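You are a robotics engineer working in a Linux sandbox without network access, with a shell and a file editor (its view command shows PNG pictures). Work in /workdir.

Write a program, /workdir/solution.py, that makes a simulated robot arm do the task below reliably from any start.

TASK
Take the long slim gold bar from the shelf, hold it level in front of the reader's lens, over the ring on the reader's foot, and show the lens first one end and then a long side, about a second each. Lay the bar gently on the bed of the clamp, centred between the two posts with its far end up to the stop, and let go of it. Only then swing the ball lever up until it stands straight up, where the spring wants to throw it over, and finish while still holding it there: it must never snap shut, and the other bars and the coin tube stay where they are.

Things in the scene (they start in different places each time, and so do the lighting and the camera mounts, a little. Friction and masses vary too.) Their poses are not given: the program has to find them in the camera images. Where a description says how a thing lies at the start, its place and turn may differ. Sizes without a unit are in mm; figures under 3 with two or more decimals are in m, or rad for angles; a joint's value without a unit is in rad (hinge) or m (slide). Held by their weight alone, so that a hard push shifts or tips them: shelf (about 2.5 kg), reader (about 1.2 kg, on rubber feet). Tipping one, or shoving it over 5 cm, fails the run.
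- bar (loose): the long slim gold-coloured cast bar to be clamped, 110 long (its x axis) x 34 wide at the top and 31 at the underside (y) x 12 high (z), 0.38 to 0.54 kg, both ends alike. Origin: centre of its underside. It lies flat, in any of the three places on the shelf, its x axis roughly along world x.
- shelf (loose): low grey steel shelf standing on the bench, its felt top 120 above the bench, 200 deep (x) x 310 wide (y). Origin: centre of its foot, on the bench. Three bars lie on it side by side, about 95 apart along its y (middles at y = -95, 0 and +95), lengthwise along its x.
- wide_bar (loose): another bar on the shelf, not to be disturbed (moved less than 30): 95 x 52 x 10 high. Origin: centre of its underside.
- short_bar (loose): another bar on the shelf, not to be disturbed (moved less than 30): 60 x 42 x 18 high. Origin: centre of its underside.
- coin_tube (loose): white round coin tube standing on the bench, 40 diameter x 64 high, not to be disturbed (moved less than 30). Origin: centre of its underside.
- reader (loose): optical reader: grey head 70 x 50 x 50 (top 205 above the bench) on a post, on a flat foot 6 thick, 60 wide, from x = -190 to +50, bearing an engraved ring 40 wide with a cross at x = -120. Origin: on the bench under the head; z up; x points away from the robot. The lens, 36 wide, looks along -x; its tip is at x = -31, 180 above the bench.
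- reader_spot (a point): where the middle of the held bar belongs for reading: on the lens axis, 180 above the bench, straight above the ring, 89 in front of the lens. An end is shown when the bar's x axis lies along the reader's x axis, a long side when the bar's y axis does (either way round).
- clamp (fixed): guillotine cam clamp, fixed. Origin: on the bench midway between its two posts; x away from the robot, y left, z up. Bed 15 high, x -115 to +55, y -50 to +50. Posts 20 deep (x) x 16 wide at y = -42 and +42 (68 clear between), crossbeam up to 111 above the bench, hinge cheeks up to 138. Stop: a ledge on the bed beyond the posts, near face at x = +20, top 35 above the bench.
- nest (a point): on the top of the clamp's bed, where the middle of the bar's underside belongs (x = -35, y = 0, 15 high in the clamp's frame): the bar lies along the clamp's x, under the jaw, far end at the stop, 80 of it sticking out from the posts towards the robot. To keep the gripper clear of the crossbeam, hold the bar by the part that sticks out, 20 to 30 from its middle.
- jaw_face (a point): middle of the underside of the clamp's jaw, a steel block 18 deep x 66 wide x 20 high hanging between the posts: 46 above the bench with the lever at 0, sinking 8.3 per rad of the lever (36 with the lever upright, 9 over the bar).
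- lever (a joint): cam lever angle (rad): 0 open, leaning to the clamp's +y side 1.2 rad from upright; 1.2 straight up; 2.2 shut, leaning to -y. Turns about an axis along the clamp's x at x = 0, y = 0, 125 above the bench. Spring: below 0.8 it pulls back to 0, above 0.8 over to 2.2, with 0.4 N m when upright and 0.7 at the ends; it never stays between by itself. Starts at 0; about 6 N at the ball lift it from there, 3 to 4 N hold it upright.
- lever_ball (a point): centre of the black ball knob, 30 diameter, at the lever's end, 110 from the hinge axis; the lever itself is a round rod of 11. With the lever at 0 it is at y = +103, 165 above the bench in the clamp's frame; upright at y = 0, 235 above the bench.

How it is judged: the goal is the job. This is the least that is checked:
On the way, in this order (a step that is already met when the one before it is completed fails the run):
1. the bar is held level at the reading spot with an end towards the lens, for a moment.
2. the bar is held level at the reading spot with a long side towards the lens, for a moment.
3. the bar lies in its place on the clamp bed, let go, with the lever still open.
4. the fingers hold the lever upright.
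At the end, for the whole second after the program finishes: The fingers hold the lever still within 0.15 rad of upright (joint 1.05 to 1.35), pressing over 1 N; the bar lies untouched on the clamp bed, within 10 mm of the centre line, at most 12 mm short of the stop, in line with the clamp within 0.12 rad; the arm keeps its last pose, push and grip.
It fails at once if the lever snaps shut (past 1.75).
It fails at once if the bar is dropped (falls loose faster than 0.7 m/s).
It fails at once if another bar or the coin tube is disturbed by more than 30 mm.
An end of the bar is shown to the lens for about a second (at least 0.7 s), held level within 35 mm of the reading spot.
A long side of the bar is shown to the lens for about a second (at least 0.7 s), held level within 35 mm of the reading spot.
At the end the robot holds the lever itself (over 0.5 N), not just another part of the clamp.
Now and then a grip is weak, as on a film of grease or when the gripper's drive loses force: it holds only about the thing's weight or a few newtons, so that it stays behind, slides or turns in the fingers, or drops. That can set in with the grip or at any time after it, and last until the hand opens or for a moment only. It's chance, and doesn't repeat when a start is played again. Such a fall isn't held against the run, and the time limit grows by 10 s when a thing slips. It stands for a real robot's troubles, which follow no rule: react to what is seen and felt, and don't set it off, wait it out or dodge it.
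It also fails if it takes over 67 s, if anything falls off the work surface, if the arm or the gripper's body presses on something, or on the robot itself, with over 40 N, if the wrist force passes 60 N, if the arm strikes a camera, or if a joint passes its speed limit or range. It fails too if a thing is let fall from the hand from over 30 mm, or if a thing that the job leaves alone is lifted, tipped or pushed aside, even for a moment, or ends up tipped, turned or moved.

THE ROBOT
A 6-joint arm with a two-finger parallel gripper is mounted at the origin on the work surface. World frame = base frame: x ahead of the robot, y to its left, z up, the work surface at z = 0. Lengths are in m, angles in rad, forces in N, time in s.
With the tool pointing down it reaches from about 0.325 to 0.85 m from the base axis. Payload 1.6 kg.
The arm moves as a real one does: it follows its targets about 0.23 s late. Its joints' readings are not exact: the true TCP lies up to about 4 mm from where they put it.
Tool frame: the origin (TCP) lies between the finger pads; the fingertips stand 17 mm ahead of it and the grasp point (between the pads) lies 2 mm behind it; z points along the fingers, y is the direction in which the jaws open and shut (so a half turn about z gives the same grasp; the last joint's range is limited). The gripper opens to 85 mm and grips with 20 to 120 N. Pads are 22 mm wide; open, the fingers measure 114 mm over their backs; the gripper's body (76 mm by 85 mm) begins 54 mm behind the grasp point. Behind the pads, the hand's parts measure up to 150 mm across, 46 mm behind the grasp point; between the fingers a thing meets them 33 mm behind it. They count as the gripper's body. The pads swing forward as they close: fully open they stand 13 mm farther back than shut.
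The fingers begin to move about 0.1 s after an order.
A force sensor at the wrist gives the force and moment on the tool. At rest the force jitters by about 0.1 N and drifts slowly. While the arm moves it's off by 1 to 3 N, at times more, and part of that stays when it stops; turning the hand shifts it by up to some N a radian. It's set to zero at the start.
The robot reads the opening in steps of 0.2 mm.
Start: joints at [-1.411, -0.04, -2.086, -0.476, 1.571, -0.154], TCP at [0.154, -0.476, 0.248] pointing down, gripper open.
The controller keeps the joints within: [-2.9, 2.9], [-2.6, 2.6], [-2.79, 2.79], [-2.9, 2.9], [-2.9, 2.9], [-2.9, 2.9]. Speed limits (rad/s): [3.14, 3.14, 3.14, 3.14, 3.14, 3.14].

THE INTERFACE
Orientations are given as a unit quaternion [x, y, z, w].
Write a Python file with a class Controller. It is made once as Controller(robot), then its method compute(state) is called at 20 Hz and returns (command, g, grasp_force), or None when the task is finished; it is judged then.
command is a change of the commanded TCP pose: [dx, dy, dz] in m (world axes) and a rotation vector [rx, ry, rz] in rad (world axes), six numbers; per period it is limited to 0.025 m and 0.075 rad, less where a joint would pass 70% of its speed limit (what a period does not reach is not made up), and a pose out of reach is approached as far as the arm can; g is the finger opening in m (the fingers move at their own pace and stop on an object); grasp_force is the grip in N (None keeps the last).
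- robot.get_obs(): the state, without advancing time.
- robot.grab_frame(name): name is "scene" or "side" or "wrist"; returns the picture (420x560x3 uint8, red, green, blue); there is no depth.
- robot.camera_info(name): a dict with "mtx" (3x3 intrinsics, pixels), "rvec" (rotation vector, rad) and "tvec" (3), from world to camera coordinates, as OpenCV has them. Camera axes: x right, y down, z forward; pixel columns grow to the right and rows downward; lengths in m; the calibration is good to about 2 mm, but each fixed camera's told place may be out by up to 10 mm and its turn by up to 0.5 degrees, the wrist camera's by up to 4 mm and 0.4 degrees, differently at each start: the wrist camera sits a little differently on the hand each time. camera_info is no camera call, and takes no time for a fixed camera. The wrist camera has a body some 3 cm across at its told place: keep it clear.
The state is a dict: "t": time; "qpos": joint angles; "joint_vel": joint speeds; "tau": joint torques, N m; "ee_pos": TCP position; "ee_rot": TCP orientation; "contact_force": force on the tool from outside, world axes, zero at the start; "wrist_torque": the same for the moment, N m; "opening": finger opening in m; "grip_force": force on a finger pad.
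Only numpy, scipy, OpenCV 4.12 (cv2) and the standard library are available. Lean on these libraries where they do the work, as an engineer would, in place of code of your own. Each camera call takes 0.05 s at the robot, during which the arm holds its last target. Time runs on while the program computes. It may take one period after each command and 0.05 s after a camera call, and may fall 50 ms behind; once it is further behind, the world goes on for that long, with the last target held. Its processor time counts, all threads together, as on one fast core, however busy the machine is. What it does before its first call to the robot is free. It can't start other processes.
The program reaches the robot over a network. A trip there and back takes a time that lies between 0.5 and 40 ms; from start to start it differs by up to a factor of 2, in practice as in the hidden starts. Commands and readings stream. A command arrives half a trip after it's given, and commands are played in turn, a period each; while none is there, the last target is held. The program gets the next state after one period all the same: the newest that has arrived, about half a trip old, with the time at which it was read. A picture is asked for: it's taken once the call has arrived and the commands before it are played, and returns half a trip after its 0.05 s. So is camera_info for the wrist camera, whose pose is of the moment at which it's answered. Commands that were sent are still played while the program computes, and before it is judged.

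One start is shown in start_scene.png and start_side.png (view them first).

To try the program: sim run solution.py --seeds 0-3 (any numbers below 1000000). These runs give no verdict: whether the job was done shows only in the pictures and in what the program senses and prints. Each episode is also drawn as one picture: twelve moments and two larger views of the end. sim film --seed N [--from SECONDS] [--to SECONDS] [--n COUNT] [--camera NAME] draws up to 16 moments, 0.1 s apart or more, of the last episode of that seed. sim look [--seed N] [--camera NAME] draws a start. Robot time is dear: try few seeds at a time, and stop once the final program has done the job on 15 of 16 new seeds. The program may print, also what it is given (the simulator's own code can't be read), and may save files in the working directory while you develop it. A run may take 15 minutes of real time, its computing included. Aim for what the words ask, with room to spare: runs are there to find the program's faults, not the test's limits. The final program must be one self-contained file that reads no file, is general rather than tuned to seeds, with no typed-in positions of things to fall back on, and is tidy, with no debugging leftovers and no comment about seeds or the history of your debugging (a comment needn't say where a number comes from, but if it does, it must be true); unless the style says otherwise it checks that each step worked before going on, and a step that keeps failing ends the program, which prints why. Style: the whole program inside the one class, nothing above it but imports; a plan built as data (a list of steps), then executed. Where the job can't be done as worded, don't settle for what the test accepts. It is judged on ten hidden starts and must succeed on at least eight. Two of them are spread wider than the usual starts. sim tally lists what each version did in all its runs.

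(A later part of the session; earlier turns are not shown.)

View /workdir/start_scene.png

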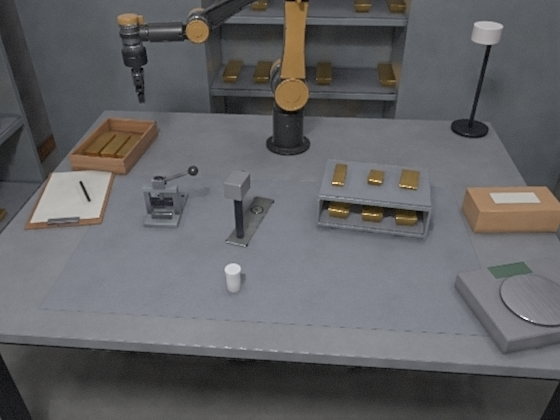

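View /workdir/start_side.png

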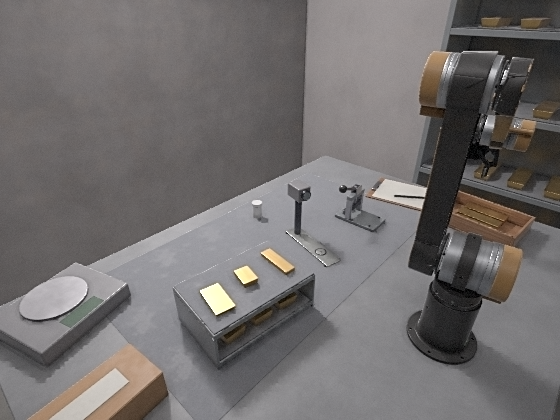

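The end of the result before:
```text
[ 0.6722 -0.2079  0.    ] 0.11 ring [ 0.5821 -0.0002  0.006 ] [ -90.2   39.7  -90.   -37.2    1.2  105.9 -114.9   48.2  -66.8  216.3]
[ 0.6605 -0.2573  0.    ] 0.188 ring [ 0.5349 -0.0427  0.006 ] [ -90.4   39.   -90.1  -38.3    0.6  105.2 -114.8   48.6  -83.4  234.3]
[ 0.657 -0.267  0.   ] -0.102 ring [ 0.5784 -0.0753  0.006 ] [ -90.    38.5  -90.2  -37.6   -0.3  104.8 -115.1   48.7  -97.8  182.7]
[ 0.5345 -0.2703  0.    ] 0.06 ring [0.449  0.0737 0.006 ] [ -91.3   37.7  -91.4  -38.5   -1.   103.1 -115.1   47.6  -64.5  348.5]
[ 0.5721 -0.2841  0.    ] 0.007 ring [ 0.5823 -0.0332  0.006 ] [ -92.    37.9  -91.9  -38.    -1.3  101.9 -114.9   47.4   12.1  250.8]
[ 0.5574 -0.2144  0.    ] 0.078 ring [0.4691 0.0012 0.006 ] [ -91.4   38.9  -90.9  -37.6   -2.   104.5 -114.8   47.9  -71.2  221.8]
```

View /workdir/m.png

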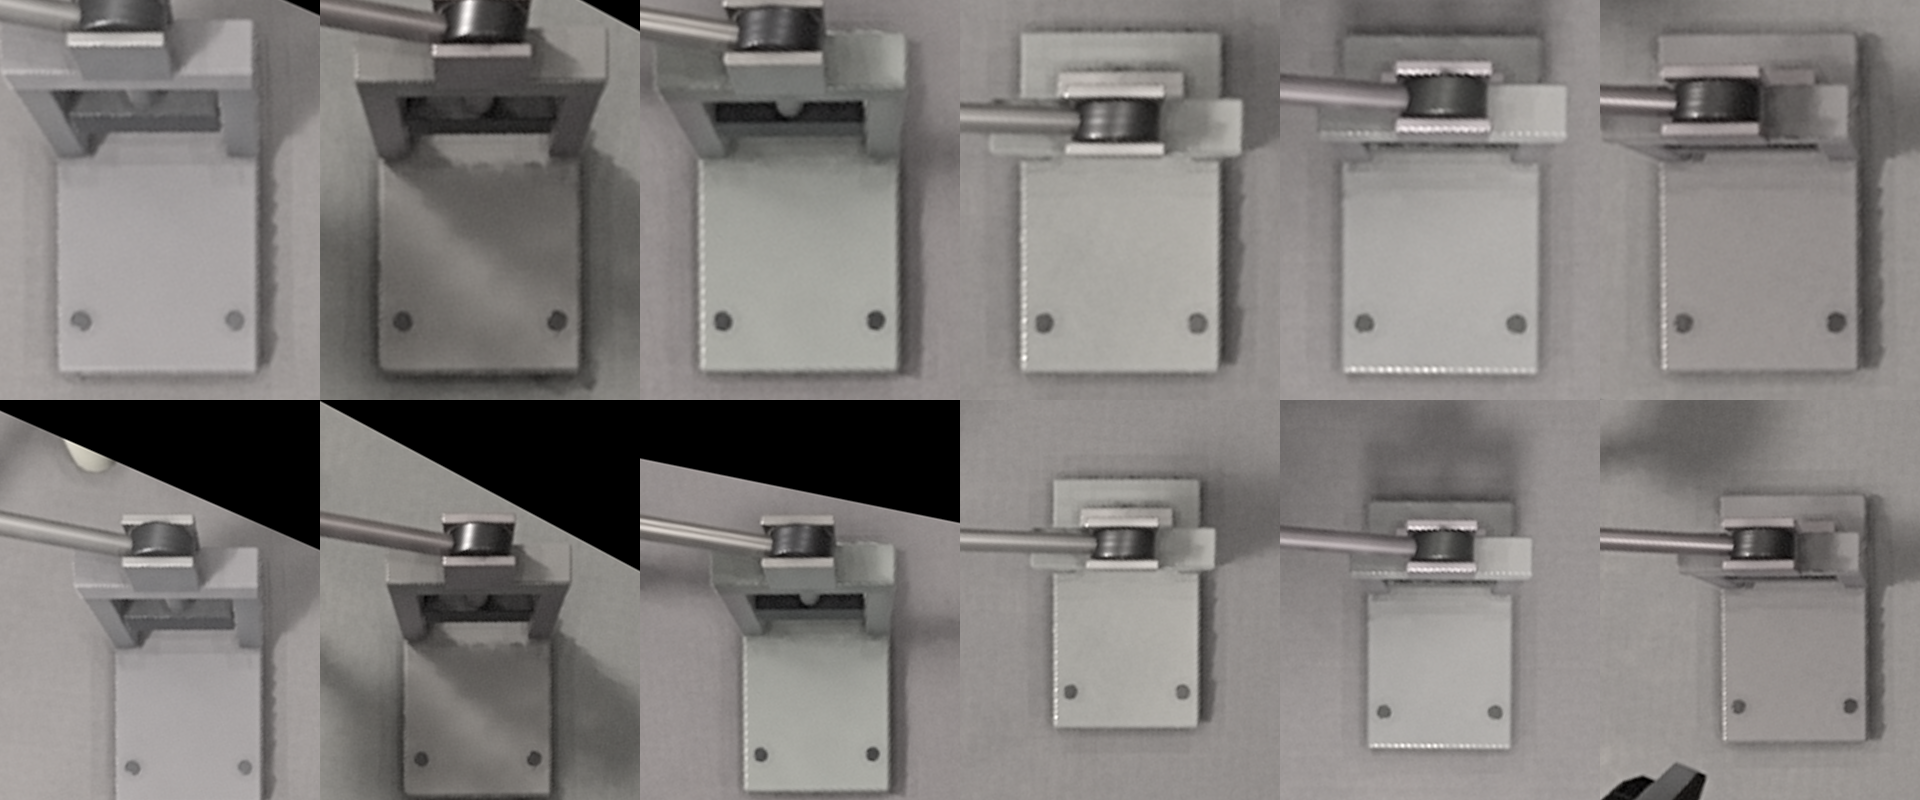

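```bash
cd /workdir; cat > solution.py <<'E'
import collections

import cv2
import numpy as np
from scipy.optimize import least_squares
from scipy.spatial.transform import Rotation


class Controller:
    """Shows the slim bar to the reader, lays it in the clamp and holds the lever upright.

    Everything is found with the wrist camera, by fitting known outlines to picture edges.
    Poses are 4x4 matrices. Steps are generators that yield one command per period.
    """

    PERIOD = 0.05
    ATTEMPTS = 3

    # The things, each in its own frame.
    BAR_LENGTH, BAR_WIDTH, BAR_HEIGHT = 0.110, 0.034, 0.012
    SHELF_TOP = 0.120
    FOOT_TOP, RING_X, SPOT_HEIGHT = 0.006, -0.120, 0.180
    BED_TOP, NEST_X = 0.015, -0.035
    HINGE_HEIGHT, LEVER_LENGTH, BALL_RADIUS, UPRIGHT = 0.125, 0.110, 0.015, 1.2

    # The hand.
    FULL_OPENING, BAR_OPENING, BALL_OPENING = 0.085, 0.050, 0.055
    BAR_GRIP, LIGHT_GRIP = 100.0, 20.0
    TIP_AHEAD, PAD_HALF_WIDTH = 0.017, 0.011
    HOLD_OFFSET = 0.024      # from the bar's middle to the pads
    LEAN = 0.2               # the hand leans back, which lifts the camera clear of the clamp

    # Viewpoints that sweep the arm's reach: (bearing, distance from the base).
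    SWEEP = [(-0.25, 0.52), (0.45, 0.54), (-0.7, 0.56), (0.1, 0.66), (0.85, 0.56)]

    Step = collections.namedtuple("Step", "name action args", defaults=[()])

    class Failed(Exception):
        """A step's check did not hold."""

    class Slipped(Failed):
        """The bar is no longer held as it should be."""

    class View:
        """A wrist picture with the pose of the camera that took it."""

        def __init__(self, picture, mtx, pose):
            self.picture, self.mtx, self.pose = picture, mtx, pose
            rgb = cv2.GaussianBlur(picture.astype(np.float32), (0, 0), 0.7)
            self.grey = rgb.mean(axis=2)
            self.gold = np.dstack([0.35 * self.grey, rgb[..., 0] - rgb[..., 2]])

        def project(self, points):
            rays = (points - self.pose[:3, 3]) @ self.pose[:3, :3] @ self.mtx.T
            return rays[..., :2] / np.maximum(rays[..., 2:], 1e-3)

        def on_plane(self, pixels, height):
            """World points at the given height that these pixels show."""
            rays = np.c_[pixels, np.ones(len(pixels))] @ (self.pose[:3, :3] @ np.linalg.inv(self.mtx)).T
            return self.pose[:3, 3] + rays * (height - self.pose[2, 3]) / rays[:, 2:]

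        def edges(self, layer, segments, signs, reach):
            """Edge strength across each projected segment, in half pixels out to +-reach pixels."""
            ends = self.project(segments)
            middle, along = ends.mean(axis=-2), ends[..., 1, :] - ends[..., 0, :]
            normal = along[..., ::-1] * [-1, 1] / (np.linalg.norm(along, axis=-1, keepdims=True) + 1e-9)
            offsets = np.arange(-reach - 1, reach + 1.1, 0.5)
            at = (middle[..., None, :] + normal[..., None, :] * offsets[:, None]).astype(np.float32)
            rows = at.reshape(-1, len(signs) * len(offsets), 2)
            profile = cv2.remap(layer, rows, None, cv2.INTER_LINEAR, borderMode=cv2.BORDER_REPLICATE)
            profile = profile.reshape(*at.shape[:-1], -1)
            rise = profile[..., 4:, :] - profile[..., :-4, :]
            strength = np.where(signs[:, None] == 0, np.linalg.norm(rise, axis=-1),
                                np.maximum(signs[:, None] * rise[..., 0], 0))
            inside = np.all((middle > 2) & (middle < np.array(layer.shape[1::-1]) - 3), axis=-1)
            return middle, normal, strength * inside[..., None]

    def __init__(self, robot):
        cv2.setNumThreads(1)
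        self.robot = robot
        self.state = None
        self.target = None       # commanded TCP pose
        self.opening, self.grip = self.FULL_OPENING, self.LIGHT_GRIP
        self.mtx = self.mount = None
        self.views = []
        self.poses = {}
        self.held = None         # pose of the bar in the tool frame while it is carried
        Step = self.Step
        self.plan = [
            Step("calibrate the wrist camera", self.calibrate),
            Step("find the clamp", self.locate, ("clamp", self.spot_clamp, (-0.06, 0.05, 0.42))),
            Step("find the reader", self.locate, ("reader", self.spot_reader, (-0.12, 0.0, 0.46))),
            Step("take the bar", self.take_bar),
            Step("show an end", self.show, (0.0,)),
            Step("show a long side", self.show, (-np.pi / 2,)),
            Step("lay the bar in the clamp", self.lay_bar),
            Step("raise the lever", self.raise_lever),
        ]
        self.run = self.execute()

    def compute(self, state):
        self.state = state
        if self.target is None:
            self.target = self.tool()
        command = next(self.run, None)
        return None if command is None else (command, self.opening, self.grip)

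    def execute(self):
        for step in self.plan:
            for _ in range(self.ATTEMPTS):
                try:
                    yield from step.action(*step.args)
                    self.report(f"done: {step.name}")
                    break
                except self.Failed as why:
                    self.report(f"could not {step.name}: {why}")
                    return
            else:
                self.report(f"giving up: could not {step.name}")
                return

    def report(self, text):
        print(f"{self.state['t']:5.1f} s  {text}")

    # ---- Geometry

    @staticmethod
    def pose(position=(0, 0, 0), rotvec=(0, 0, 0)):
        matrix = np.eye(4)
        matrix[:3, :3] = cv2.Rodrigues(np.array(rotvec, float))[0]
        matrix[:3, 3] = position
        return matrix

    @staticmethod
    def apply(pose, points):
        return np.asarray(points) @ pose[:3, :3].T + pose[:3, 3]

    @staticmethod
    def heading(pose):
        return np.arctan2(pose[1, 0], pose[0, 0])

    def flat(self, position, yaw=0.0):
        return self.pose(position, (0, 0, yaw))

    def hand_down(self, position, lean=0.0):
        """Fingers down, camera towards +x, the wrist leaning back towards -x."""
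        return self.pose(position, (0, -lean, 0)) @ self.pose(rotvec=(np.pi, 0, 0))

    def ball(self, lever=0.0):
        """Centre of the ball in the clamp's frame."""
        lean = self.UPRIGHT - lever
        return np.array([0, self.LEVER_LENGTH * np.sin(lean), self.HINGE_HEIGHT + self.LEVER_LENGTH * np.cos(lean)])

    @staticmethod
    def tip_setback(opening):
        """How far the fingers' linkage draws the tips back from where they stand when shut."""
        link, inset = 0.057, 0.006
        return np.sqrt(link ** 2 - inset ** 2) - np.sqrt(link ** 2 - (opening / 2 - inset) ** 2)

    # ---- Outlines: short segments, and a sign each (1: darker on the left, -1: lighter, 0: either)

    @staticmethod
    def stroke(points, sign=0):
        return np.stack([points[:-1], points[1:]], axis=1), np.full(len(points) - 1, sign)

    def line(self, start, end, count, sign=0):
        return self.stroke(np.linspace(start, end, count + 1), sign)

    def circle(self, centre, radius, count, sign, facing=(0, 0, 1)):
        turn = Rotation.align_vectors([facing], [(0, 0, 1)])[0]
        angles = np.linspace(0, 2 * np.pi, count + 1)
        rim = np.c_[np.cos(angles), np.sin(angles), 0 * angles] * radius / np.cos(np.pi / count)
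        return self.stroke(centre + turn.apply(rim), sign)

    @staticmethod
    def join(parts):
        return tuple(np.concatenate(column) for column in zip(*parts))

    def finger_outline(self):
        half, tip = self.state["opening"] / 2, self.TIP_AHEAD - self.tip_setback(self.state["opening"])
        w, parts = self.PAD_HALF_WIDTH, []
        for side in (-1, 1):
            y = side * half
            parts += [self.line((w, y + side * 0.006, tip), (w, y + side * 0.001, tip), 6, side),
                      self.line((w - 0.002, y, tip), (0.002 - w, y, tip), 10, side),
                      self.line((-w, y, tip - 0.004), (-w, y, tip - 0.022), 10, side)]
        return self.join(parts)

    def clamp_outline(self, eye):
        """Ball, lever rod, hinge cheeks, bed and its two bolts, as seen from the eye."""
        ball, hinge, z = self.ball(), np.array([0, 0, self.HINGE_HEIGHT]), self.BED_TOP
        parts = [self.circle(ball, self.BALL_RADIUS, 36, 1, eye - ball),
                 self.line((-0.115, -0.045, z), (-0.115, 0.045, z), 14)]
        across = np.cross(ball - hinge, eye - ball)
        across *= 0.0055 / np.linalg.norm(across)
        for side in (-1, 1):
            parts += [self.circle((-0.090, side * 0.038, z + 0.001), 0.005, 14, 1),
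                      self.line((-0.110, side * 0.05, z), (-0.035, side * 0.05, z), 10),
                      self.line(hinge + 0.25 * (ball - hinge) + side * across,
                                hinge + 0.80 * (ball - hinge) + side * across, 8),
                      self.line((side * 0.008, -0.012, 0.138), (side * 0.008, 0.012, 0.138), 5)]
        return self.join(parts)

    def reader_outline(self, eye):
        """The foot and its ring."""
        z, ring = self.FOOT_TOP, (self.RING_X, 0, self.FOOT_TOP)
        return self.join([self.circle(ring, 0.020, 24, 1), self.circle(ring, 0.0165, 20, -1),
                          self.line((-0.19, -0.025, z), (-0.19, 0.025, z), 8),
                          self.line((-0.18, 0.03, z), (-0.02, 0.03, z), 24),
                          self.line((-0.18, -0.03, z), (-0.02, -0.03, z), 24)])

    def bar_outline(self, in_hand=False):
        """The top face; in the hand, the part of it that lies ahead of the fingers."""
        x, y, z = self.BAR_LENGTH / 2, self.BAR_WIDTH / 2, self.BAR_HEIGHT
        first = -0.005 if in_hand else 0.003 - x
        parts = [self.line((first, side * y, z), (x - 0.003, side * y, z), 20) for side in (-1, 1)]
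        parts += [self.line((end, 0.003 - y, z), (end, y - 0.003, z), 12) for end in ((x,) if in_hand else (x, -x))]
        return self.join(parts)

    # ---- Vision

    def look(self):
        picture = self.robot.grab_frame("wrist")
        self.state = self.robot.get_obs()
        return self.View(picture, self.mtx, self.tool() @ self.mount)

    def best_of(self, view, layer, outline, poses, contrast=25.0):
        """The pose, of many, that puts the outline on the clearest edges."""
        segments, signs = outline
        poses = np.array(poses)
        placed = np.einsum("kij,nej->knei", poses[:, :3, :3], segments) + poses[:, None, None, :3, 3]
        strength = view.edges(layer, placed, signs, 1.5)[2].max(axis=-1)
        return poses[np.argmax(np.minimum(strength, contrast).mean(axis=-1))]

    def fit(self, view, layer, outline, start, spread, reaches=(4, 2.5, 1.5), contrast=6.0):
        """Pull the outline onto the edges. Returns the pose and the share of it that lies on one.

        spread: the expected error of start, as shift and turn in its own axes; 0 holds that freedom.
        """
        segments, signs = outline
        free = np.flatnonzero(spread)
        spread, centres = np.array(spread), segments.mean(axis=1)

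        def moved(values):
            change = np.zeros(6)
            change[free] = values * spread[free]
            return start @ self.pose(change[:3], change[3:])

        values = np.zeros(len(free))
        for reach in reaches:
            middle, normal, strength = view.edges(layer, self.apply(moved(values), segments), signs, reach)
            peak = np.clip(strength.argmax(axis=1), 1, strength.shape[1] - 2)
            before, top, after = (strength[np.arange(len(peak)), peak + k] for k in (-1, 0, 1))
            seen = (top > contrast) & (top >= before) & (top >= after)
            offset = 0.5 * (peak + 0.5 * (after - before) / np.maximum(2 * top - before - after, 1e-3)) - reach
            found = middle + normal * offset[:, None]

            def misses(values):
                gap = view.project(self.apply(moved(values), centres[seen])) - found[seen]
                return np.r_[np.sum(gap * normal[seen], axis=1), 0.3 * values]

            values = least_squares(misses, values, loss="soft_l1", f_scale=0.4, max_nfev=12, xtol=1e-3).x
        return moved(values), np.sum(np.abs(misses(values)[:-len(free)]) < 1.0) / len(signs)

    def round_marks(self, view, height, radii, count):
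        """The best places, in a level plane, for a dark ring with these inner and outer radii."""
        scale, size = 0.002, 450
        corner = np.r_[view.pose[:2, 3] - scale * size / 2, height]
        square = np.float32([(0, 0), (size, 0), (size, size), (0, size)])
        pixels = view.project(corner + scale * np.c_[square, np.zeros(4)])
        warp = cv2.getPerspectiveTransform(np.float32(pixels), square)
        plane = cv2.warpPerspective(np.log(view.grey + 20), warp, (size, size), borderMode=cv2.BORDER_REPLICATE)
        half = int(round((radii[1] + 0.007) / scale))
        radius = np.hypot(*np.mgrid[-half:half + 1, -half:half + 1]) * scale
        mark = np.float32((radius < radii[0]) | (radius > radii[1]))
        plane += np.random.default_rng(0).normal(0, 0.02, plane.shape).astype(np.float32)  # no match on blank areas
        match = cv2.matchTemplate(plane, cv2.GaussianBlur(mark, (0, 0), 0.8), cv2.TM_CCOEFF_NORMED)
        rows, cols = np.nonzero(match == cv2.dilate(match, np.ones((15, 15))))
        order = np.argsort(-match[rows, cols])[:count]
        return corner + scale * np.c_[cols[order] + half, rows[order] + half, np.zeros(len(order))]

    def spot_fixture(self, view, outline_from, mark, radii):
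        """Find a thing that stands on the bench, facing the robot, by its round mark and its outline."""
        results = []
        for centre in self.round_marks(view, mark[2], radii, 4):
            poses = [self.flat(centre, yaw) @ self.pose(-mark) for yaw in np.arange(-1.2, 1.2, 0.02)]
            eye = np.linalg.solve(poses[len(poses) // 2], view.pose[:, 3])[:3]
            pose = self.best_of(view, view.grey, outline_from(eye), poses)
            eye = np.linalg.solve(pose, view.pose[:, 3])[:3]
            results.append(self.fit(view, view.grey, outline_from(eye), pose, (0.01, 0.01, 0, 0, 0, 0.1)))
        return max(results, key=lambda result: result[1])

    def spot_clamp(self, view):
        return self.spot_fixture(view, self.clamp_outline, self.ball(), (0, self.BALL_RADIUS))

    def spot_reader(self, view):
        ring = np.array([self.RING_X, 0, self.FOOT_TOP])
        return self.spot_fixture(view, self.reader_outline, ring, (0.016, 0.020))

    def spot_bar(self, view, heights=(SHELF_TOP,)):
        """Find the slim bar among the gold patches, lying at one of the given heights."""
        red, green, blue = cv2.split(cv2.blur(view.picture, (2, 2)).astype(np.float32))
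        gold = (red - blue > 0.25 * red + 6) & (green > 0.68 * red)
        glare = (np.minimum(red, green) > 240) | ((red > 225) & (red - blue > 35))
        results = [(None, 0.0)]
        for mask in (gold, gold | glare):
            mask = cv2.morphologyEx(np.uint8(mask), cv2.MORPH_OPEN, np.ones((3, 3)))
            for contour in cv2.findContours(mask, cv2.RETR_EXTERNAL, cv2.CHAIN_APPROX_SIMPLE)[0]:
                for height in heights:
                    top = view.on_plane(contour[:, 0], height + self.BAR_HEIGHT)
                    centre, sides, angle = cv2.minAreaRect(np.float32(top[:, :2]))
                    if abs(max(sides) - self.BAR_LENGTH) > 0.012 or abs(min(sides) - self.BAR_WIDTH) > 0.010:
                        continue
                    yaw = np.radians(angle + (90 if sides[1] > sides[0] else 0))
                    yaw = (yaw + np.pi / 2) % np.pi - np.pi / 2
                    results.append(self.fit(view, view.gold, self.bar_outline(), self.flat((*centre, height), yaw),
                                            (0.01, 0.01, 0.005, 0, 0, 0.1), contrast=15))
        return max(results, key=lambda result: result[1])

    def bar_in_hand(self, expected):
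        """Measure how the bar sits between the pads, where it can slide and pivot."""
        view, tool, outline = self.look(), self.tool(), self.bar_outline(in_hand=True)
        pads = np.array([-self.HOLD_OFFSET, 0, self.BAR_HEIGHT])
        spread = (0.01, 0.001, 0.003, 0, 0.2, 0.02)
        pose, share = self.fit(view, view.gold, outline, tool @ expected, spread, (8, 4, 2), 15)
        if share < 0.8:
            guesses = [tool @ expected @ self.pose(pads, (0, pitch, 0)) @ self.pose((slide, 0, 0) - pads)
                       for pitch in np.arange(-0.3, 1.6, 0.04) for slide in np.arange(-0.016, 0.026, 0.002)]
            guess = self.best_of(view, view.gold, outline, guesses, 60)
            pose, share = max((pose, share), self.fit(view, view.gold, outline, guess, spread, contrast=15),
                              key=lambda result: result[1])
        return np.linalg.solve(tool, pose), share

    # ---- Motion

    def tool(self):
        return self.pose(self.state["ee_pos"], Rotation.from_quat(self.state["ee_rot"]).as_rotvec())

    def force(self):
        return np.array(self.state["contact_force"])

    def command(self, target):
        turn = Rotation.from_matrix(target[:3, :3] @ self.target[:3, :3].T).as_rotvec()
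        shift, self.target = target[:3, 3] - self.target[:3, 3], target
        yield np.r_[shift, turn]
        if self.held is not None and self.state["opening"] < self.BAR_WIDTH - 0.008:
            raise self.Slipped("the bar has left the fingers")

    def wait(self, seconds):
        for _ in range(round(seconds / self.PERIOD)):
            yield from self.command(self.target)

    def settle(self):
        yield from self.wait(0.25)
        for _ in range(15):
            if np.abs(self.state["joint_vel"]).max() < 0.012:
                break
            yield from self.wait(self.PERIOD)

    def move(self, goal, speed=0.3, turn_rate=0.9, about=np.eye(4), bow=(0, 0, 0), limit=15.0):
        """Take the frame `about`, fixed to the tool, smoothly to the goal; bow bends the way."""
        start, rest = self.target @ about, self.force()
        shift = goal[:3, 3] - start[:3, 3]
        turn = Rotation.from_matrix(start[:3, :3].T @ goal[:3, :3]).as_rotvec()
        way = np.linalg.norm(shift) + 2 * np.linalg.norm(bow)
        seconds = max(way / speed, np.linalg.norm(turn) / turn_rate, 2.2 * np.sqrt(way), 0.2)
        for phase in np.linspace(0, np.pi, int(seconds / self.PERIOD) + 2)[1:]:
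            part = (1 - np.cos(phase)) / 2
            offset = part * shift + 4 * part * (1 - part) * np.asarray(bow)
            yield from self.command(self.pose(offset) @ start @ self.pose(rotvec=part * turn) @ np.linalg.inv(about))
            if np.linalg.norm(self.force() - rest) > limit:
                yield from self.command(self.tool())
                raise self.Failed("the hand met something on its way")

    def shift(self, offset, **options):
        yield from self.move(self.pose(offset) @ self.target, **options)

    def touch(self, direction, distance, threshold=3.0, speed=0.008):
        """Creep along the direction until something pushes back, and stay just in touch with it."""
        yield from self.settle()
        direction, rest, lag = np.array(direction, float), self.force(), self.target[:3, 3] - self.tool()[:3, 3]
        for _ in range(int(distance / speed / self.PERIOD) + 5):
            yield from self.command(self.pose(direction * speed * self.PERIOD) @ self.target)
            if (rest - self.force()) @ direction > threshold:
                ahead = (self.target[:3, 3] - lag - self.tool()[:3, 3]) @ direction
                yield from self.command(self.pose(-ahead * direction) @ self.target)
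                return True
        return False

    def fingers(self, opening, grip):
        self.opening, self.grip = opening, grip
        yield from self.wait(0.25)
        for _ in range(20):
            before = self.state["opening"]
            yield from self.wait(0.1)
            if abs(self.state["opening"] - before) < 0.0003:
                break

    def look_from(self, position, yaw):
        """Take a picture straight down from this place."""
        yield from self.move(self.flat(position, yaw) @ self.hand_down((0, 0, 0)) @ self.flat((0, 0, 0), np.pi / 2),
                             about=self.mount)
        yield from self.settle()
        self.views.append(self.look())
        return self.views[-1]

    def carry(self, goal):
        """Take the bar to the goal, bowing towards the robot as far as reader head and lever require."""
        start = (self.target @ self.held)[:3, 3]
        part = np.linspace(0, 1, 40)[:, None]
        obstacles = [(self.poses["reader"][:2, 3], 0.115), (self.apply(self.poses["clamp"], self.ball())[:2], 0.095)]
        for bow in np.outer(np.arange(0, 0.15, 0.01), (-1, 0, 0)):
            way = (start + part * (goal[:3, 3] - start) + 4 * part * (1 - part) * bow)[:, :2]
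            gaps = [(np.linalg.norm(way - centre, axis=1), room) for centre, room in obstacles]
            if all(gap.min() >= min(room, gap[0], gap[-1]) - 0.001 for gap, room in gaps):
                break
        yield from self.move(goal, speed=0.22, about=self.held, bow=bow)

    # ---- Steps

    def calibrate(self):
        """Correct the camera's told place on the hand by where it sees the fingertips."""
        info = self.robot.camera_info("wrist")
        self.mtx = np.array(info["mtx"])
        self.mount = np.linalg.inv(self.pose(np.ravel(info["tvec"]), np.ravel(info["rvec"])) @ self.tool())
        view, tool, outline = self.look(), self.tool(), self.finger_outline()
        steps = np.arange(-0.008, 0.0081, 0.001)
        guesses = [tool @ self.pose((x, y, z)) for x in steps for y in steps for z in steps[2::3]]
        guess = self.best_of(view, view.grey, outline, guesses, 60)
        seen, share = self.fit(view, view.grey, outline, guess, (0.005, 0.005, 0.005, 0, 0, 0))
        self.report(f"DBG cal {np.linalg.solve(tool, seen)[:3,3]*1000} {share}")
        if share < 0.6:
            raise self.Failed("the fingertips are not clear in the picture")
        self.mount = np.linalg.solve(seen, tool) @ self.mount
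        yield from self.wait(self.PERIOD)

    def search(self, spot):
        """Look for a thing in the pictures taken so far, then in new ones along the sweep."""
        for view in self.views[::-1]:
            pose, share = spot(view)
            if share > 0.65:
                return pose
        for bearing, distance in self.SWEEP:
            position = (distance * np.cos(bearing), distance * np.sin(bearing), 0.60)
            if not any(np.allclose(view.pose[:3, 3], position, atol=0.02) for view in self.views):
                pose, share = spot((yield from self.look_from(position, bearing / 2)))
                if share > 0.65:
                    return pose
        self.views.clear()
        raise self.Failed("it is nowhere to be seen")

    def locate(self, name, spot, eye):
        """Find a thing, then measure it from close by; eye is the viewpoint in its frame."""
        rough = yield from self.search(spot)
        pose, share = spot((yield from self.look_from(self.apply(rough, eye), self.heading(rough))))
        self.report(f"DBG {name} {pose[:3,3]} {self.heading(pose):.3f} {share:.2f} {(pose-rough)[:3,3]*1000}")
        if share < 0.55 or np.linalg.norm((pose - rough)[:3, 3]) > 0.025:
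            self.views.clear()
            raise self.Failed("the close look does not bear out the first")
        self.poses[name] = pose

    def take_bar(self):
        yield from self.locate("bar", self.spot_bar, (-0.015, 0, 0.27))
        bar = self.poses["bar"]
        tip_depth = self.TIP_AHEAD * np.cos(self.LEAN) + self.PAD_HALF_WIDTH * np.sin(self.LEAN)
        grasp = bar @ self.hand_down((-self.HOLD_OFFSET, 0, tip_depth), self.LEAN)
        self.opening = self.BAR_OPENING
        yield from self.move(self.pose((0, 0, 0.035)) @ grasp)
        yield from self.move(self.pose((0, 0, 0.002)) @ grasp, speed=0.06, limit=8)
        if not (yield from self.touch((0, 0, -1), 0.015)):
            raise self.Failed("the fingertips found nothing to stand on")
        self.report(f"DBG touch {(self.target-grasp)[:3,3]*1000}")
        rise = self.tip_setback(self.BAR_OPENING) - self.tip_setback(self.BAR_WIDTH) + 0.001
        yield from self.shift((0, 0, rise))
        yield from self.fingers(0.0, self.BAR_GRIP)
        if abs(self.state["opening"] - self.BAR_WIDTH) > 0.004:
            raise self.Failed("the fingers did not close on the bar")
        self.held = np.linalg.solve(self.pose((0, 0, 0.001)) @ grasp, bar)
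        self.check_bar()
        yield from self.shift((0, 0, self.SPOT_HEIGHT - self.SHELF_TOP), speed=0.1)
        yield from self.settle()
        self.check_bar()

    def check_bar(self):
        pose, share = self.bar_in_hand(self.held)
        d = np.linalg.solve(self.held, pose)
        self.report(f"DBG hand {np.round(d[:3,3]*1000,1)} {np.round(Rotation.from_matrix(d[:3,:3]).as_rotvec(),3)} {share:.2f} o {self.state['opening']:.4f} g {self.state['grip_force']:.0f} F {np.round(self.force(),1)}")

    def show(self, turn):
        spot = (self.RING_X, 0, self.SPOT_HEIGHT - self.BAR_HEIGHT / 2)
        yield from self.carry(self.poses["reader"] @ self.flat(spot, turn))
        yield from self.settle()
        self.check_bar()
        yield from self.wait(0.9)
        self.check_bar()

    def lay_bar(self):
        clamp = self.poses["clamp"]
        forward, clear = clamp[:3, 0], self.BED_TOP + 0.008
        yield from self.carry(clamp @ self.pose((self.NEST_X - 0.06, 0, self.SPOT_HEIGHT)))
        yield from self.move(clamp @ self.pose((self.NEST_X - 0.05, 0, clear)), speed=0.2, about=self.held)
        yield from self.settle()
        self.check_bar()
        yield from self.move(clamp @ self.pose((self.NEST_X - 0.006, 0, clear - 0.002)), speed=0.06, about=self.held, limit=8)
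        if not (yield from self.touch(forward, 0.016)):
            raise self.Failed("the bar did not meet the stop")
        self.report(f"DBG stop {np.linalg.solve(clamp, self.target@self.held)[:3,3]*1000}")
        yield from self.shift(-0.0015 * forward)
        if not (yield from self.touch((0, 0, -1), 0.016, threshold=4.0)):
            raise self.Failed("the bar did not meet the bed")
        self.report(f"DBG bed {np.linalg.solve(clamp, self.target@self.held)[:3,3]*1000}")
        self.check_bar()
        self.held = None
        yield from self.fingers(self.BAR_OPENING, self.LIGHT_GRIP)
        yield from self.shift((0, 0, 0.03) - 0.015 * forward, speed=0.1)
        yield from self.settle()
        self.look()

    def lever_grasp(self, lever):
        """The hand on the ball. The jaws start along the hinge axis and turn, as the lever rises,
        into the ball's direction of travel, so that a pad, not friction, bears the spring."""
        lean = self.UPRIGHT - lever
        twist = np.pi / 2 * np.clip((lever - 0.05) / 0.8, 0, 1)
        jaws = np.array([np.cos(twist), -np.sin(twist) * np.cos(lean), np.sin(twist) * np.sin(lean)])
        turn = Rotation.align_vectors([jaws, (0, 0, -1)], [(0, 1, 0), (0, 0, 1)], weights=[np.inf, 1])[0]
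        return self.poses["clamp"] @ self.pose(self.ball(lever), turn.as_rotvec()) @ self.pose((0, 0, 0.002))

    def raise_lever(self):
        clamp = self.poses["clamp"]
        self.opening = self.BALL_OPENING
        yield from self.move(clamp @ self.hand_down((-0.10, 0, 0.24), self.LEAN))
        grasp = self.lever_grasp(0.0)
        yield from self.move(self.pose((0, 0, 0.07)) @ grasp)
        yield from self.settle()
        self.look()
        yield from self.move(grasp, speed=0.1, limit=8)
        yield from self.settle()
        self.look()
        rest = self.force()
        yield from self.fingers(0.0, self.LIGHT_GRIP)
        self.report(f"DBG ball {self.state['opening']} {self.force()-rest}")
        if abs(self.state["opening"] - 2 * self.BALL_RADIUS) > 0.004:
            raise self.Failed("the fingers did not close on the ball")
        for phase in np.linspace(0, np.pi, 80):
            yield from self.command(self.lever_grasp(self.UPRIGHT * (1 - np.cos(phase)) / 2))
        yield from self.settle()
        self.report(f"DBG up {self.state['opening']} {clamp[:3,:3].T@(self.force()-rest)}")
        self.look()
E
cat > wrap.py <<'E'

import pickle, time, os
_Base = Controller
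class Controller(_Base):
    def __init__(s, robot):
        super().__init__(robot); s._log=[]; s._pics=[]; s._txt=[]
    def look(s):
        v=super().look(); s._pics.append((s.state['t'],v.picture,v.mtx,v.pose,s.tool(),s.held,s.state['opening'])); return v
    def report(s,t):
        s._txt.append((s.state['t'],t)); super().report(t)
    def compute(s,st):
        try: out=super().compute(st)
        except Exception:
            import traceback; print(traceback.format_exc()); out=None
        s._log.append((st,s.target.copy(),s.opening,s.grip))
        if out is None:
            f=f'/workdir/d/r_{int(time.time())%1000000}_{os.getpid()%1000}_{int(time.time()*1000)%1000}.pkl'
            pickle.dump(dict(log=s._log,pics=s._pics,txt=s._txt,poses=s.poses),open(f,'wb')); print(f)
        return out
E
cat > t1.py <<'E'
import cv2,numpy as np,pickle,glob,time
from solution import Controller as C
np.set_printoptions(precision=4,suppress=True,linewidth=150)
class Rb:
    def __init__(s,fr): s.fr=fr; s.i=2
    def grab_frame(s,n): return s.fr[s.i][1]
    def camera_info(s,n): return s.fr[s.i][2]
    def get_obs(s): return s.fr[s.i][3]
out=[]
def draw(im,v,o,p,c):
    for a,b in v.project(c.apply(p,o[0])): cv2.circle(im,tuple(int(x) for x in ((a+b)/2+.5)*2*4),3,(0,0,255),-1,cv2.LINE_AA,2)
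for f in sorted(glob.glob('d/p_*')):
    log,fr=pickle.load(open(f,'rb')); r=Rb(fr); c=C(r); c.state=r.get_obs(); c.target=c.tool()
    t=time.process_time(); list(c.calibrate()); print('t',time.process_time()-t)
    for i in (3,4,5):
        r.i=i; v=c.look(); im=cv2.resize(v.picture[:,:,::-1],None,fx=2,fy=2)
        draw(im,v,c.finger_outline(),c.tool(),c)
        for n,sp,ol in (('clamp',c.spot_clamp,c.clamp_outline),('reader',c.spot_reader,c.reader_outline),('bar',c.spot_bar,lambda e:c.bar_outline())):
            t=time.process_time(); p,s=sp(v); t=time.process_time()-t
            if p is not None:
                print(i,n,p[:3,3],round(c.heading(p),3),round(s,2),round(t,3))
                if s>.5: draw(im,v,ol(np.linalg.solve(p,v.pose[:,3])[:3]),p,c)
        out.append(im)
cv2.imwrite('m.png',np.vstack([np.hstack([out[0],out[1]]),np.hstack([out[9],out[17]])]))
E
OMP_NUM_THREADS=1 python3 t1.py
```

View /workdir/m.png

```text
  0.2 s  DBG cal [-2.4641 -2.0474 -1.4454] 0.75
t 0.137555213
3 clamp [ 0.6736 -0.2095  0.    ] 0.108 0.81 0.16
3 reader [ 0.7027 -0.0175  0.    ] -0.112 0.81 0.146
4 clamp [ 0.6727 -0.2086  0.    ] 0.109 0.88 0.165
4 reader [ 0.702  -0.0173  0.    ] -0.111 0.97 0.123
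4 bar [0.5673 0.1544 0.1179] 0.017 1.0 0.03
5 clamp [ 0.6053 -0.0032  0.    ] -0.482 0.12 0.104
5 reader [ 0.7008 -0.0142  0.    ] -0.106 0.38 0.098
5 bar [0.5667 0.1499 0.113 ] 0.015 1.0 0.017
  0.2 s  DBG cal [-0.622   0.6947 -2.2871] 0.7884615384615384
t 0.102391444
3 clamp [ 0.6612 -0.2559  0.    ] 0.193 0.85 0.111
3 reader [ 0.6524 -0.0736  0.    ] -0.247 1.0 0.125
4 clamp [ 0.6595 -0.2546  0.    ] 0.194 0.75 0.158
4 reader [ 0.6512 -0.0734  0.    ] -0.247 1.0 0.13
4 bar [0.5084 0.2339 0.1202] -0.055 0.09 0.028
5 clamp [0.3098 0.2709 0.    ] -1.005 0.2 0.136
5 reader [ 0.6494 -0.0705  0.    ] -0.242 0.66 0.107
5 bar [0.4901 0.3567 0.1143] -0.259 1.0 0.021
  0.2 s  DBG cal [-3.6398  1.1971 -0.4923] 0.6730769230769231
t 0.10263979200000017
3 clamp [ 0.6609 -0.2652  0.    ] -0.092 0.8 0.117
3 reader [ 0.7017 -0.0845  0.    ] -0.082 1.0 0.099
4 clamp [ 0.6594 -0.2641  0.    ] -0.097 0.77 0.108
4 reader [ 0.7001 -0.0836  0.    ] -0.081 1.0 0.092
5 clamp [0.6379 0.465  0.    ] 0.215 0.18 0.109
5 reader [0.4189 0.1247 0.    ] 1.066 0.21 0.119
5 bar [0.5591 0.3612 0.1146] -0.248 1.0 0.035
  0.2 s  DBG cal [-3.1329  1.8435 -1.792 ] 0.7692307692307693
t 0.14354961899999985
3 clamp [ 0.5373 -0.2693  0.    ] 0.064 0.94 0.166
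3 reader [0.5703 0.045  0.    ] -0.236 0.97 0.147
4 clamp [ 0.5365 -0.2675  0.    ] 0.061 0.7 0.163
4 reader [0.5695 0.0447 0.    ] -0.236 0.95 0.144
4 bar [0.4732 0.0409 0.1096] -0.236 0.47 0.019
5 clamp [0.573  0.0945 0.    ] 0.115 0.19 0.162
5 reader [0.5692 0.0486 0.    ] -0.206 0.58 0.151
5 bar [0.4647 0.3026 0.1153] -0.238 1.0 0.034
  0.2 s  DBG cal [-0.4011  0.7523  2.5403] 0.7884615384615384
t 0.1490664800000001
3 clamp [ 0.5704 -0.2834  0.    ] 0.004 0.85 0.165
3 reader [ 0.7016 -0.0193  0.    ] 0.104 0.88 0.155
4 clamp [ 0.57   -0.2821  0.    ] 0.0 0.77 0.176
4 reader [ 0.701  -0.0192  0.    ] 0.104 1.0 0.157
5 clamp [0.466  0.4018 0.    ] -0.295 0.24 0.175
5 reader [ 0.7    -0.0181  0.    ] 0.105 0.76 0.149
5 bar [0.3966 0.2731 0.1147] -0.365 1.0 0.032
  0.2 s  DBG cal [1.9227 1.5476 0.9732] 0.6730769230769231
t 0.14569260200000045
3 clamp [ 0.5549 -0.2105  0.    ] 0.094 0.9 0.168
3 reader [0.5874 0.0056 0.    ] 0.021 0.96 0.15
4 clamp [ 0.5528 -0.2096  0.    ] 0.085 0.65 0.169
4 reader [0.5858 0.0069 0.    ] 0.023 0.98 0.15
5 clamp [0.5492 0.0687 0.    ] 0.334 0.19 0.169
5 reader [0.5825 0.0095 0.    ] 0.031 0.76 0.147
5 bar [0.4541 0.3152 0.1137] -0.558 1.0 0.031
```

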